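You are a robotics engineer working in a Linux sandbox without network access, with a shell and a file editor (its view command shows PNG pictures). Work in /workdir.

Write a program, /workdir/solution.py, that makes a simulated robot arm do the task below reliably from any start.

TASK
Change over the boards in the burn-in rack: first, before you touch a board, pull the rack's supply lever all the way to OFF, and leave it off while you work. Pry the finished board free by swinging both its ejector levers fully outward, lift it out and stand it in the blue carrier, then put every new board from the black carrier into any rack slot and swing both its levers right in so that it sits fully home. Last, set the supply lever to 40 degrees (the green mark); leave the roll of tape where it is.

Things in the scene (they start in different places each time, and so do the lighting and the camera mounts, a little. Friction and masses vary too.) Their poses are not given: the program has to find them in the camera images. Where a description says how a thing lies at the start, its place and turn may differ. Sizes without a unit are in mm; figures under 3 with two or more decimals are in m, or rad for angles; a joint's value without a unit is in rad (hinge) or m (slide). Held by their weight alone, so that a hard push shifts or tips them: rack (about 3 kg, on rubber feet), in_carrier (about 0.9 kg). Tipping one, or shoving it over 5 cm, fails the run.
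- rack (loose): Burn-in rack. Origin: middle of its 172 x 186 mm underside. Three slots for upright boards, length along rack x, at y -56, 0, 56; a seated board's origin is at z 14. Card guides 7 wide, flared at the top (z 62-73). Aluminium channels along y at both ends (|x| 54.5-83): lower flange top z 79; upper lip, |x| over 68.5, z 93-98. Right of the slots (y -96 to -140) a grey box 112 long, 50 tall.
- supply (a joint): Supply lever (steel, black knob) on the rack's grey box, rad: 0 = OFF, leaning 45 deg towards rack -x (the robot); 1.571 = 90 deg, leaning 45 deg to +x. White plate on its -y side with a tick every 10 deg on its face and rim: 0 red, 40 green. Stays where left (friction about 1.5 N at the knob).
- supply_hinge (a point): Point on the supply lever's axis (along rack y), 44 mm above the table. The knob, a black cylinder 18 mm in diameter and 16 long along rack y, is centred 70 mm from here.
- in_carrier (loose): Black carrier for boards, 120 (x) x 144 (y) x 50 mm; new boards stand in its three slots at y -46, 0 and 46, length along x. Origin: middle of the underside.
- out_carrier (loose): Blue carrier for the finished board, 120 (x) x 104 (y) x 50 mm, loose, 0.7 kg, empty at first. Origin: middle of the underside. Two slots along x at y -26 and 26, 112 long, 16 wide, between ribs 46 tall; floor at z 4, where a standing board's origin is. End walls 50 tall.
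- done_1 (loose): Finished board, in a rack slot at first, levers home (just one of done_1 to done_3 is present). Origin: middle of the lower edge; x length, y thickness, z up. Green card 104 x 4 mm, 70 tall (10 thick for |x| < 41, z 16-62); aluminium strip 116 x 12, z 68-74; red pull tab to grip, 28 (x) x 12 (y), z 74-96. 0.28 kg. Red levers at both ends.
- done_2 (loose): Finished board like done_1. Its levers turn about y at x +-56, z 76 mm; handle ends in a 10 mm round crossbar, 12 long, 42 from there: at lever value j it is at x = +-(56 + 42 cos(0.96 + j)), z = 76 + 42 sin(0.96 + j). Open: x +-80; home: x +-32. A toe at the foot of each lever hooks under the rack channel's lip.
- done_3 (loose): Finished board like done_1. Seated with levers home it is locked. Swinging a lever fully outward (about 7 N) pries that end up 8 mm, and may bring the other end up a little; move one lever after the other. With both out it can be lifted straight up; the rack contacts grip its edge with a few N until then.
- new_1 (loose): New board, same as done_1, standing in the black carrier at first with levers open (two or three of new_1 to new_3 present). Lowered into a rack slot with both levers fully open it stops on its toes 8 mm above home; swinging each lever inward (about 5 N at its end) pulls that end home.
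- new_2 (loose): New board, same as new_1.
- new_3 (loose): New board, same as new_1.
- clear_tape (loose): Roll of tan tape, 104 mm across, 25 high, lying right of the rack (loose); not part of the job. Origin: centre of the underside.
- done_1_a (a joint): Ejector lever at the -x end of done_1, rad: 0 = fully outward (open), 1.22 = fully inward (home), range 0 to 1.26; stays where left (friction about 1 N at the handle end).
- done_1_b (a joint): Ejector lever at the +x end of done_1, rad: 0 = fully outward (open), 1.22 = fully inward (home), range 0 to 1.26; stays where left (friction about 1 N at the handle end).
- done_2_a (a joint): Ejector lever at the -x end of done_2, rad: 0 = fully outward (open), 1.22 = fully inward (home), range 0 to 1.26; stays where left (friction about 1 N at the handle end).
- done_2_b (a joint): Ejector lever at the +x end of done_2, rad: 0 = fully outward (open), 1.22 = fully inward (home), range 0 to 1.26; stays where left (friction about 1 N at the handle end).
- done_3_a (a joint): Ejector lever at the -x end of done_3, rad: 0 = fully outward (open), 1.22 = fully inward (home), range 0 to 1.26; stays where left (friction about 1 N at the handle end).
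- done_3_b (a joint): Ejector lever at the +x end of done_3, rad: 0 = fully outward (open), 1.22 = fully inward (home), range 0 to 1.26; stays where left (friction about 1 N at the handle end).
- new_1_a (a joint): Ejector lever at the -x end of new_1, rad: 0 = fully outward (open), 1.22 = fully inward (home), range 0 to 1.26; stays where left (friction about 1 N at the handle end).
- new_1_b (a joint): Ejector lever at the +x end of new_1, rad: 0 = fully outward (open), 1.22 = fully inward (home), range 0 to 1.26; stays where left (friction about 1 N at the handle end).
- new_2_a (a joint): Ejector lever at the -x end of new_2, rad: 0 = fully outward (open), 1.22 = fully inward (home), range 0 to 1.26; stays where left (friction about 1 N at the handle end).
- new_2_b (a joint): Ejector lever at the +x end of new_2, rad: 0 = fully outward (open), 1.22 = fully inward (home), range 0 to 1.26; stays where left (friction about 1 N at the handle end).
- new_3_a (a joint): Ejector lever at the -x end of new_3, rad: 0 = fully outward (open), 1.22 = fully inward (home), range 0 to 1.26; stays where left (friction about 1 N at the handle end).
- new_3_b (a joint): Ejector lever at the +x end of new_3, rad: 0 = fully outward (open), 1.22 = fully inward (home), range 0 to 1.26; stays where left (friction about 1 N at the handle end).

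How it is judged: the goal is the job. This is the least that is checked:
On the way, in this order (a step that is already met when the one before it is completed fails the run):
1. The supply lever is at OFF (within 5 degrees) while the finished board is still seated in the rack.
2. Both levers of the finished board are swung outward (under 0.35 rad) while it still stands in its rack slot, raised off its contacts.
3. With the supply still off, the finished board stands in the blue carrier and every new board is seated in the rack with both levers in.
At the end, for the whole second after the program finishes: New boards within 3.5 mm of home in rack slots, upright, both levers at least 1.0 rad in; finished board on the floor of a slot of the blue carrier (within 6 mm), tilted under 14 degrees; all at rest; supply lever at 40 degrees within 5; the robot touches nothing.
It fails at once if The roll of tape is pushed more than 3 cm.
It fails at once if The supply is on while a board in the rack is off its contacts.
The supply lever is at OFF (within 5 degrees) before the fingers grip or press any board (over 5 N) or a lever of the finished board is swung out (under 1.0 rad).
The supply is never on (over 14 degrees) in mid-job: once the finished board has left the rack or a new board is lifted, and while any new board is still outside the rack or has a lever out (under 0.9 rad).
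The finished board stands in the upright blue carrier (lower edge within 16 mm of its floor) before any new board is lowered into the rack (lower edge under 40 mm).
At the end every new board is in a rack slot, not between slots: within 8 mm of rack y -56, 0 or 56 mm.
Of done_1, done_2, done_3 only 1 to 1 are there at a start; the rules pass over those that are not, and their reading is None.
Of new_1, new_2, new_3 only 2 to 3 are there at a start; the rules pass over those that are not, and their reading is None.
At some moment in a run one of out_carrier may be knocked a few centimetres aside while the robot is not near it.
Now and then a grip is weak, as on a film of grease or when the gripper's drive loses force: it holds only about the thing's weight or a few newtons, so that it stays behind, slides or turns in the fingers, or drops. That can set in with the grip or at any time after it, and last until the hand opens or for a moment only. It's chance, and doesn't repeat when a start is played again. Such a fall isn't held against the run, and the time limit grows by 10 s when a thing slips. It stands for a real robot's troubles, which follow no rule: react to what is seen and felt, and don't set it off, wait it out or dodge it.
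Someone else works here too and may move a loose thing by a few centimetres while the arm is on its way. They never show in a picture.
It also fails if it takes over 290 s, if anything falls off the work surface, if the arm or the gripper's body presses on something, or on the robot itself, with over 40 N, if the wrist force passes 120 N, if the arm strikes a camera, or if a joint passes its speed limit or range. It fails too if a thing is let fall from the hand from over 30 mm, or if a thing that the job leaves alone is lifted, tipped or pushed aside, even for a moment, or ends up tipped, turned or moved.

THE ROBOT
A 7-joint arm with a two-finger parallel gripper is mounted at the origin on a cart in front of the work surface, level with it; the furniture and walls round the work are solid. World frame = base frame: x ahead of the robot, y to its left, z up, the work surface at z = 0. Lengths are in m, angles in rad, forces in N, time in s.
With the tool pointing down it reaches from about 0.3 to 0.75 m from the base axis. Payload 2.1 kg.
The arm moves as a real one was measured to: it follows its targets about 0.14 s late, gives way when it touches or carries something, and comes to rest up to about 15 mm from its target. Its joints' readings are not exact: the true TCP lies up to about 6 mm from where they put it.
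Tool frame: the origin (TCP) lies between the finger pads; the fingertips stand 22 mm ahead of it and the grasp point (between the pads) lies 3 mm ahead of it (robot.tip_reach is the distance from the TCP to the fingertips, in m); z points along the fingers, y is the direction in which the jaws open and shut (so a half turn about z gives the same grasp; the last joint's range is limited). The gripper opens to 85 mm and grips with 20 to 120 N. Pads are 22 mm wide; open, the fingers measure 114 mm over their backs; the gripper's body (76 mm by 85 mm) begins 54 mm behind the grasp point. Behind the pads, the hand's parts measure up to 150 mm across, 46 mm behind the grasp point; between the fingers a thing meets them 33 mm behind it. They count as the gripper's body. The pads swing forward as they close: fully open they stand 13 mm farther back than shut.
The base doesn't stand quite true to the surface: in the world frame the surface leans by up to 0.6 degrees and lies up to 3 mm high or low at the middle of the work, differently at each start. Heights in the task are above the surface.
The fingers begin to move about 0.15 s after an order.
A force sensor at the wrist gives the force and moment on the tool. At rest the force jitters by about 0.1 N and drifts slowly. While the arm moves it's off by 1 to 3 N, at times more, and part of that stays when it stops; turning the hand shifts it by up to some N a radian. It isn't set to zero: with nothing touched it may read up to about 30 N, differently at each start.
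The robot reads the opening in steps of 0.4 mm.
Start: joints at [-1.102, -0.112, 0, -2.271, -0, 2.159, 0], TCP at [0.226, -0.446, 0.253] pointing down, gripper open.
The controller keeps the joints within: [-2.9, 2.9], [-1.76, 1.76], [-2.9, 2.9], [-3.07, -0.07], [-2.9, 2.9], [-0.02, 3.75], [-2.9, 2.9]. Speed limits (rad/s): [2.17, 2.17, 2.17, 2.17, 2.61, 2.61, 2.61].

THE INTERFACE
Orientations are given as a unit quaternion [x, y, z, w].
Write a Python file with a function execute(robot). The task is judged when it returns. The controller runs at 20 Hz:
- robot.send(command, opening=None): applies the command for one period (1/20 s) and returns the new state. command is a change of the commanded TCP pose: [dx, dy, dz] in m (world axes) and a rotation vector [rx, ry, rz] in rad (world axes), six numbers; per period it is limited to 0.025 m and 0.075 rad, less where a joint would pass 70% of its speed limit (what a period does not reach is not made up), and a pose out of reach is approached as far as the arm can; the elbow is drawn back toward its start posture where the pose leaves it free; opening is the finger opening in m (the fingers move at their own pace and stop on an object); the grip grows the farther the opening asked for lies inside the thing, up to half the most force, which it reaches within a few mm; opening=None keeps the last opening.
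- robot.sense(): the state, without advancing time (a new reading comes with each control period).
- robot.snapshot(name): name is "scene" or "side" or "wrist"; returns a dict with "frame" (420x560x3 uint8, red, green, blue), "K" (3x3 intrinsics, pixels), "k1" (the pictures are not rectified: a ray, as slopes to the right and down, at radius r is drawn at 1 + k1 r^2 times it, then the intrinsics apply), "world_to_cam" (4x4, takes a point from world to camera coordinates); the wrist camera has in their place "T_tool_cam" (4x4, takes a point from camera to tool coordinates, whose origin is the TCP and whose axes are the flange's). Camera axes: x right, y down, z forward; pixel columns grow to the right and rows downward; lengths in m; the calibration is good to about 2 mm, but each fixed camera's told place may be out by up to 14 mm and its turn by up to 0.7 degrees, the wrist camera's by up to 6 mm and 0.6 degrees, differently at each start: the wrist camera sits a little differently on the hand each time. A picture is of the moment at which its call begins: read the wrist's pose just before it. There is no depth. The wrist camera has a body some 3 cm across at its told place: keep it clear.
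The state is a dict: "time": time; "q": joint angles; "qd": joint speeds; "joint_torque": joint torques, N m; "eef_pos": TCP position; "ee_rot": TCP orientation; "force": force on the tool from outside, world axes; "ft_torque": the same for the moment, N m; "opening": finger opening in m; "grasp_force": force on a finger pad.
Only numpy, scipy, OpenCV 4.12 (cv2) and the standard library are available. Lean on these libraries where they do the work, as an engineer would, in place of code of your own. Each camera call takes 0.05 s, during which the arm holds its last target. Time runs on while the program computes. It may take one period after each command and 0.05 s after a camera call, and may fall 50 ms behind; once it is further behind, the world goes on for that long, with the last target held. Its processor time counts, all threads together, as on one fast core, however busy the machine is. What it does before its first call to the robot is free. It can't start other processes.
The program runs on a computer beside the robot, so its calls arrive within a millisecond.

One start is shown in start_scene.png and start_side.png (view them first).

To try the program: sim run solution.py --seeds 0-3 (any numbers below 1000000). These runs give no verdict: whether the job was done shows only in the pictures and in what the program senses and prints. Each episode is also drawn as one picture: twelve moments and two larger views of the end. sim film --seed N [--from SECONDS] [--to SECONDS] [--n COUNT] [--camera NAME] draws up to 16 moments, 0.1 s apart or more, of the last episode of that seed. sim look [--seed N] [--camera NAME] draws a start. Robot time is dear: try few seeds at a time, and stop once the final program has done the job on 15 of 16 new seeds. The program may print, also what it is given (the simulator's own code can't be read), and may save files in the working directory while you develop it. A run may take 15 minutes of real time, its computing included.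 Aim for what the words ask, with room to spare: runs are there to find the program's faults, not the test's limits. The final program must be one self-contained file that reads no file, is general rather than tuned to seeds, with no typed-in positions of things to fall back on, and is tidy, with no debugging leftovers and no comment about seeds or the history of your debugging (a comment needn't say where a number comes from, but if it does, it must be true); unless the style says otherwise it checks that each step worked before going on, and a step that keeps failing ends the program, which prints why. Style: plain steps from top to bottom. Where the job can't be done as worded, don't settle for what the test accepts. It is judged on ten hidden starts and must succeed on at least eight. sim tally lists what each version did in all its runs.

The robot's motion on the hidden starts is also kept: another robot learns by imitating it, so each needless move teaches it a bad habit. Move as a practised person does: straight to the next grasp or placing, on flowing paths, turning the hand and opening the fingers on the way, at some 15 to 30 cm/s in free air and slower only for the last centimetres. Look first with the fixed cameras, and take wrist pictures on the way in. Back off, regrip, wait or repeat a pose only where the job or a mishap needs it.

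```bash
cd /workdir; ls -la; sim --help; nproc; python3 -V
```

View /workdir/start_scene.png

View /workdir/start_side.png

```text
total 832
drwxr-xr-x  3 agent agent   4096 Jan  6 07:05 .
drwxr-xr-x 23 root  root    4096 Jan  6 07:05 ..
drwxr-xr-x  2 agent agent   4096 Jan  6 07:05 pics
-rw-r--r--  1 agent agent 388189 Jan  1  1970 start_scene.png
-rw-r--r--  1 agent agent 449399 Jan  1  1970 start_side.png
usage: sim [-h] {run,look,film,tally} ...

positional arguments:
  {run,look,film,tally}

options:
  -h, --help            show this help message and exit
4
Python 3.13.15
```

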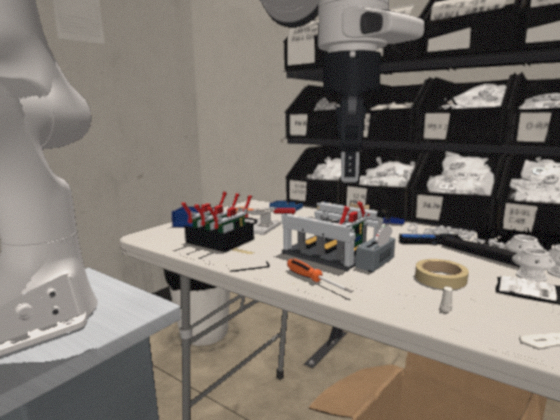

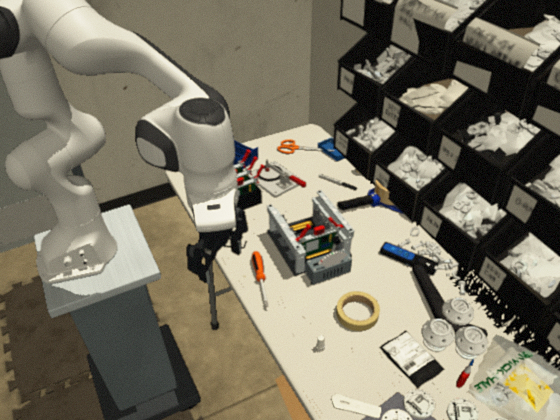

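```bash
cd /workdir; for c in run look film tally; do sim $c --help; done; ls pics; python3 -c "import cv2,scipy,numpy;print(cv2.__version__,scipy.__version__,numpy.__version__)"; pip list 2>/dev/null
```

```bash
cd /workdir; for s in 1 2 3; do sim look --seed $s; done; sim look --seed 1 --camera wrist; ls pics
```

```text
usage: sim run [-h] [--seeds SEEDS] [--film] program

positional arguments:
  program

options:
  -h, --help     show this help message and exit
  --seeds SEEDS
  --film
usage: sim look [-h] [--seed SEED] [--camera CAMERA]

options:
  -h, --help       show this help message and exit
  --seed SEED
  --camera CAMERA
usage: sim film [-h] [--seed SEED] [--from START] [--to STOP] [--n N]
                [--camera CAMERA]

options:
  -h, --help       show this help message and exit
  --seed SEED
  --from START
  --to STOP
  --n N
  --camera CAMERA
usage: sim tally [-h] [program]

positional arguments:
  program

options:
  -h, --help  show this help message and exit
4.12.0 1.16.1 2.3.5
```

```text
picture: /workdir/pics/look_1.png
picture: /workdir/pics/look_2.png
picture: /workdir/pics/look_3.png
picture: /workdir/pics/look_4.png
look_1.png
look_2.png
look_3.png
look_4.png
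```

View /workdir/pics/look_1.png

View /workdir/pics/look_2.png

View /workdir/pics/look_4.png

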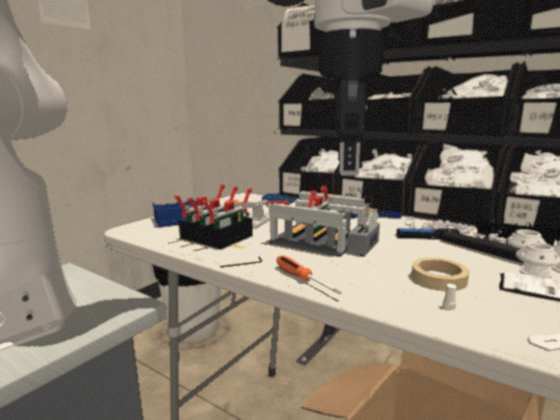

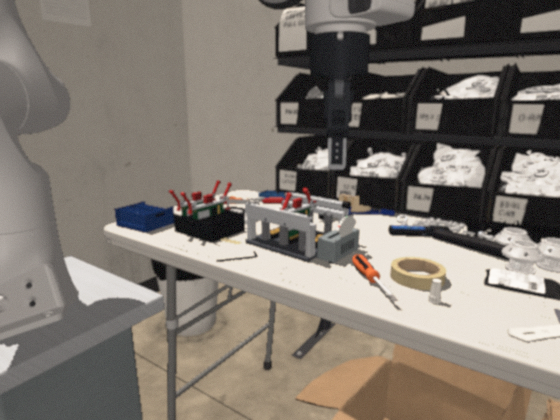

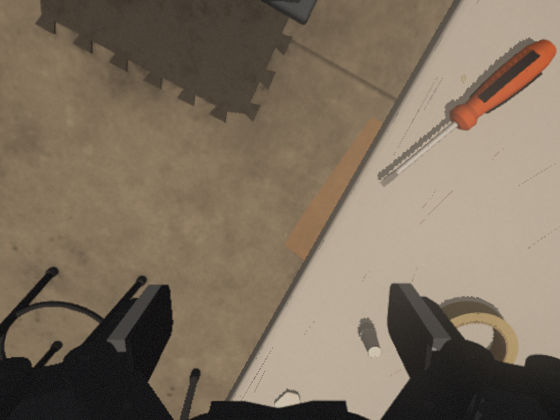

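```bash
cd /workdir; mkdir -p dev data; cat > dev/probe0.py <<'E'
import numpy as np, pickle
np.set_printoptions(precision=4,suppress=True,linewidth=150)
def execute(robot):
    s=robot.sense(); print(s); print(robot.tip_reach, [a for a in dir(robot) if a[0]!='_'])
    out={}
    for n in ['scene','side','wrist']:
        d=robot.snapshot(n); out[n]=d
        print(n,{k:v for k,v in d.items() if k!='frame'})
    pickle.dump(out,open('/workdir/data/p0.pkl','wb'))
E
sim run dev/probe0.py --seeds 0
```

```text
seed 0: ran (1.45 s)
  peaks (forces smoothed over 0.04 s; joint_speed as a share of its limit): {'wrist_N': 0.04, 'joint_speed': 0.0}
  printed:
    {'time': 0.0, 'q': array([-1.102 , -0.1105,  0.    , -2.2705,  0.    ,  2.1591,  0.    ]), 'qd': array([-0.0008, -0.    , -0.0006,  0.0001,  0.0002,  0.0012,  0.0001]), 'joint_torque': array([ -0.0791, -26.1801,  -0.1869,  22.6137,   0.5805,   2.5164,  -0.0604]), 'eef_pos': array([ 0.2259, -0.4461,  0.2529]), 'ee_rot': array([ 0.852 , -0.5235, -0.0004, -0.0002]), 'force': array([  8.5774,  16.7463, -28.0666]), 'ft_torque': array([ 0.5207, -0.0243,  0.1433]), 'grasp_force': 0.0, 'opening': 0.08556}
    0.022 ['Unreachable', 'send', 'sense', 'snapshot', 'tip_reach']
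    scene {'K': array([[382.3698,   0.    , 281.5857],
           [  0.    , 382.3698, 209.7794],
           [  0.    ,   0.    ,   1.    ]]), 'k1': -0.026546748888370542, 'world_to_cam': array([[ 0.5585, -0.8284, -0.0423, -0.4174],
           [-0.2289, -0.105 , -0.9678,  0.1806],
           [ 0.7973,  0.5502, -0.2483,  0.6405],
           [ 0.    ,  0.    ,  0.    ,  1.    ]])}
    side {'K': array([[484.6371,   0.    , 280.0165],
           [  0.    , 484.6371, 208.3512],
           [  0.    ,   0.    ,   1.    ]]), 'k1': -0.14712127834797167, 'world_to_cam': array([[ 0.8774, -0.4789, -0.0283, -0.5122],
           [-0.3224, -0.545 , -0.774 ,  0.1361],
           [ 0.3552,  0.6882, -0.6326,  1.2928],
           [ 0.    ,  0.    ,  0.    ,  1.    ]])}
    wrist {'K': array([[365.373 ,   0.    , 282.6917],
           [  0.    , 365.373 , 213.7239],
           [  0.    ,   0.    ,   1.    ]]), 'k1': 0.028308764813433036, 'T_tool_cam': array([[-0.0005,  0.9578,  0.2873, -0.0725],
           [-1.    , -0.0003, -0.0006,  0.0033],
           [-0.0005, -0.2873,  0.9578, -0.1213],
           [ 0.    ,  0.    ,  0.    ,  1.    ]])}
1 run
```

```bash
cd /workdir; cat > dev/a.py <<'E'
import pickle,numpy as np,cv2
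d=pickle.load(open('data/p0.pkl','rb'))
def back(c,u,v,z):
    K=c['K'];p=np.array([(u-K[0,2])/K[0,0],(v-K[1,2])/K[1,1]]);q=p.copy()
    for i in range(9):q=p/(1+c['k1']*q@q)
    T=np.linalg.inv(c['world_to_cam']);r=T[:3,:3]@[*q,1];return T[:3,3]+r*(z-T[2,3])/r[2]
for n in('scene','side'):
    print(np.linalg.inv(d[n]['world_to_cam'])[:3,3])
print(back(d['side'],310,225,.09),back(d['side'],358,308,.02),back(d['scene'],220,228,.05),back(d['scene'],185,212,.05))
cv2.imwrite('pics/a.png',np.vstack([cv2.resize(d['scene']['frame'][170:300,150:420,::-1],None,fx=4,fy=4,interpolation=cv2.INTER_CUBIC),cv2.resize(d['side']['frame'][130:300,150:420,::-1],None,fx=4,fy=4,interpolation=cv2.INTER_CUBIC)]))
E
python3 dev/a.py
```

View /workdir/pics/a.png

```text
[-0.23621216 -0.67916007  0.31613819]
[ 0.03407801 -1.0607935   0.90863708]
[ 0.52761357 -0.26826445  0.09      ] [ 0.51393018 -0.50712925  0.02      ] [ 0.4081257  -0.05116149  0.05      ] [0.48011635 0.15155029 0.05      ]
```

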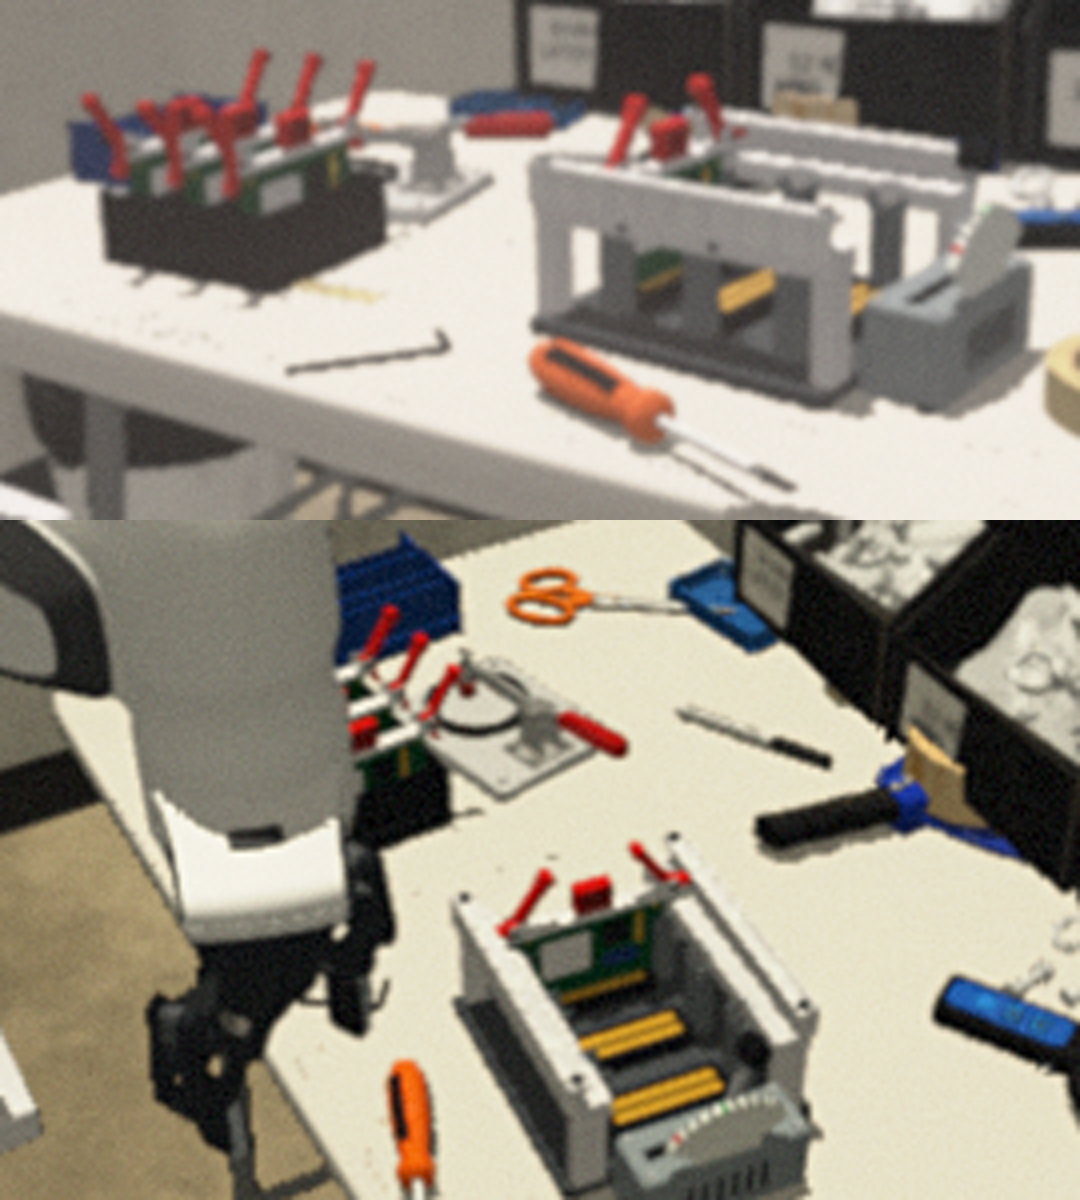

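```bash
cd /workdir; cat > dev/probe1.py <<'E'
import numpy as np, pickle, os, glob
from scipy.spatial.transform import Rotation as R
np.set_printoptions(precision=4,suppress=True,linewidth=150)
def down(yaw,pitch=0): return R.from_euler('z',yaw)*R.from_euler('y',pitch)*R.from_euler('x',np.pi)
def execute(robot):
    s=robot.sense(); st={'p':s['eef_pos'].copy(),'r':R.from_quat(s['ee_rot'])}
    log=[];pics=[]
    def snap(n):
        s=robot.sense(); d=robot.snapshot(n); d['s']=s; d['name']=n; pics.append(d)
    def go(p,r,T,op=None,hold=16):
        p0,r0=st['p'].copy(),st['r']; rv=(r*r0.inv()).as_rotvec(); n=int(T*20)
        for i in range(1,n+hold+1):
            u=min(1,i/n);u=u**3*(10-15*u+6*u*u)
            pp=p0+(np.array(p)-p0)*u; rr=R.from_rotvec(rv*u)*r0
            s=robot.send(np.r_[pp-st['p'],(rr*st['r'].inv()).as_rotvec()],op); st['p']=pp;st['r']=rr
            log.append((pp,rr.as_quat(),s))
        print(np.array(p),(s['eef_pos']-p)*1e3,np.degrees((R.from_quat(s['ee_rot'])*r.inv()).as_rotvec()),s['force'],s['opening'])
        snap('wrist')
    snap('scene');snap('side');snap('wrist')
    go([.45,-.33,.30],down(0),2)
    snap('scene');snap('side')
    go([.52,-.28,.24],down(0),1)
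    go([.52,-.38,.20],down(0),1,.04)
    go([.52,-.28,.22],down(-1.57),2.5,.03)
    go([.52,-.26,.22],down(1.0),3.5,.012)
    go([.50,-.26,.19],down(0),2,.0)
    go([.47,-.05,.24],down(0),1.5,.085)
    go([.47,.15,.24],down(0),1.5)
    go([.45,.05,.34],down(0),1.5)
    snap('scene');snap('side')
    n=len(glob.glob('/workdir/data/s*.pkl'))
    pickle.dump((pics,log),open(f'/workdir/data/s{n}.pkl','wb'))
E
sim run dev/probe1.py --seeds 0
cat > dev/mont.py <<'E'
import pickle,sys,numpy as np,cv2
pics,log=pickle.load(open(sys.argv[1],'rb'))
fr=[p['frame'][:,:,::-1] for p in pics if p['name']=='wrist'][1:]
while len(fr)%3: fr.append(fr[0]*0)
cv2.imwrite('pics/a.png',np.vstack([np.hstack(fr[i:i+3]) for i in range(0,len(fr),3)]))
E
python3 dev/mont.py data/s0.pkl
```

View /workdir/pics/a.png

```text
seed 0: ran (25.8 s)
  peaks (forces smoothed over 0.04 s; joint_speed as a share of its limit): {'wrist_N': 1.08, 'joint_speed': 0.52}
  printed:
    [ 0.45 -0.33  0.3 ] [-1.418   2.2907 -3.4935] [-0.3433 -0.5223 -0.7051] [  0.5851  13.9489 -28.4433] 0.08556
    [ 0.52 -0.28  0.24] [-3.2147  4.1916 -3.3101] [ 1.1139 -0.1442  0.6087] [  0.6274  13.8574 -28.1681] 0.08556
    [ 0.52 -0.38  0.2 ] [-2.2594  3.7742 -3.2952] [ 0.4846 -0.0578 -0.7779] [  0.8383  14.134  -28.0139] 0.040175999999999996
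    [ 0.52 -0.28  0.22] [ 3.1384 -5.0956 -6.2904] [-0.1517  1.2266  1.1715] [ 11.8116  15.1456 -28.0623] 0.030132
    [ 0.52 -0.26  0.22] [ 6.5887  0.2909 -6.0965] [ 1.28    0.3967 -0.8647] [ -0.5818   6.202  -28.0893] 0.011904
    [ 0.5  -0.26  0.19] [ 4.4853 -3.5232 -6.5068] [0.3839 0.8327 1.0888] [  0.7005  13.6779 -27.9569] 0.0
    [ 0.47 -0.05  0.24] [ 7.1304 -4.6472 -5.4094] [-0.6074  0.1232  1.167 ] [  0.8301  13.7808 -28.0226] 0.084816
    [0.47 0.15 0.24] [-2.7588 -4.6813 -2.1984] [-0.2849 -0.5623  0.9681] [  0.5702  13.956  -27.933 ] 0.084816
    [0.45 0.05 0.34] [ 3.2911  5.9787 -7.7881] [ 0.9292  0.0385 -0.7562] [  0.9668  13.936  -28.118 ] 0.084816
seed 0 drawn, picture: /workdir/pics/film_2_0.png
1 run
```

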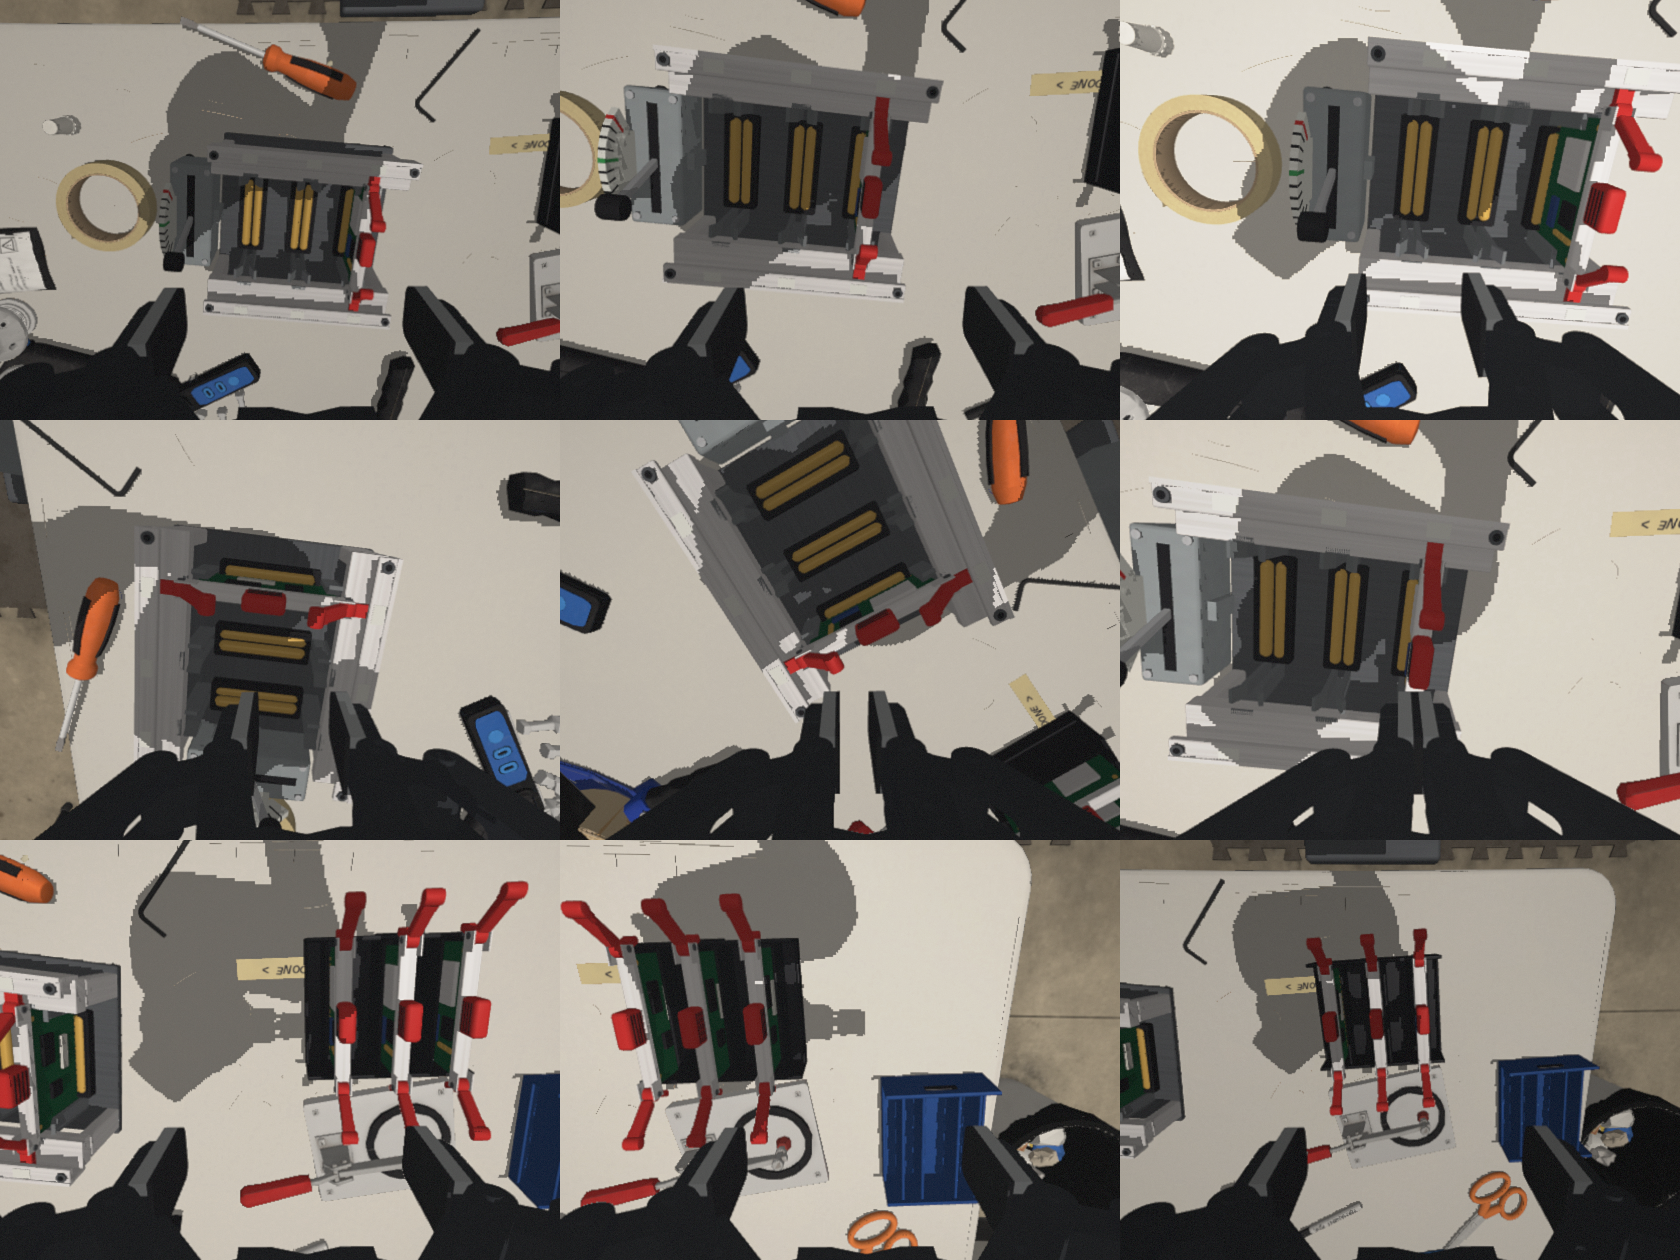

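```bash
cd /workdir; cat > dev/z.py <<'E'
import pickle,sys,numpy as np,cv2
pics,log=pickle.load(open(sys.argv[1],'rb'))
fr=[p['frame'][:,:,::-1] for p in pics if p['name']=='wrist']
for i in sys.argv[2:]:
    cv2.imwrite(f'pics/z{i}.png',cv2.resize(fr[int(i)],None,fx=3,fy=3,interpolation=cv2.INTER_CUBIC))
E
python3 dev/z.py data/s0.pkl 2 3 7 8
cat > dev/plot.py <<'E'
import numpy as np,cv2
def plot(series,fn,W=1600,H=220):
    ims=[]
    cols=[(0,0,255),(0,160,0),(255,0,0),(0,0,0),(200,0,200),(0,160,200),(160,160,0)]
    for name,t,y in series:
        y=np.array(y).reshape(len(t),-1); t=np.array(t); im=np.full((H,W,3),255,np.uint8); lo,hi=y.min(),y.max()+1e-9
        X=lambda t_:(50+(t_-t[0])/(t[-1]-t[0])*(W-60)); Y=lambda v:(H-15-(v-lo)/(hi-lo)*(H-30))
        for v in np.linspace(lo,hi,5):
            cv2.line(im,(50,int(Y(v))),(W,int(Y(v))),(225,225,225)); cv2.putText(im,f'{v:.1f}',(0,int(Y(v))+4),0,.4,(0,0,0))
        cv2.line(im,(50,int(Y(0))),(W,int(Y(0))),(150,150,150))
        for v in np.arange(np.ceil(t[0]),t[-1],max(1,int((t[-1]-t[0])/30))):
            cv2.line(im,(int(X(v)),0),(int(X(v)),H),(235,235,235)); cv2.putText(im,f'{v:.0f}',(int(X(v)),H-2),0,.4,(0,0,0))
        for k in range(y.shape[1]): cv2.polylines(im,[np.c_[X(t),Y(y[:,k])].astype(np.int32)],False,cols[k],1,cv2.LINE_AA)
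        cv2.putText(im,name,(60,14),0,.5,(0,0,0)); ims.append(im)
    cv2.imwrite(fn,np.vstack(ims))
E
cat > dev/a.py <<'E'
import pickle,numpy as np
from plot import plot
from scipy.spatial.transform import Rotation as R
pics,log=pickle.load(open('data/s0.pkl','rb'))
t=[l[2]['time'] for l in log];c=np.array([l[0] for l in log]);p=np.array([l[2]['eef_pos'] for l in log])
cr=R.from_quat([l[1] for l in log]);pr=R.from_quat([l[2]['ee_rot'] for l in log])
i=np.maximum(np.arange(len(t))-2,0)
F=np.array([l[2]['force'] for l in log])
plot([('cmd',t,(c-c[0])*1e3),('err',t,(p-c[i])*1e3),('rot',t,np.degrees((pr*cr[i].inv()).as_rotvec())),('qd',t,[l[2]['qd'] for l in log]),('F',t,F-F[60]),('op',t,[l[2]['opening']*1e3 for l in log])],'pics/a.png')
print(np.unique(np.round(np.diff(t),3)))
E
python3 dev/a.py
```

View /workdir/pics/z3.png

View /workdir/pics/z8.png

View /workdir/pics/a.png

```text
[0.05 0.1  0.2 ]
```

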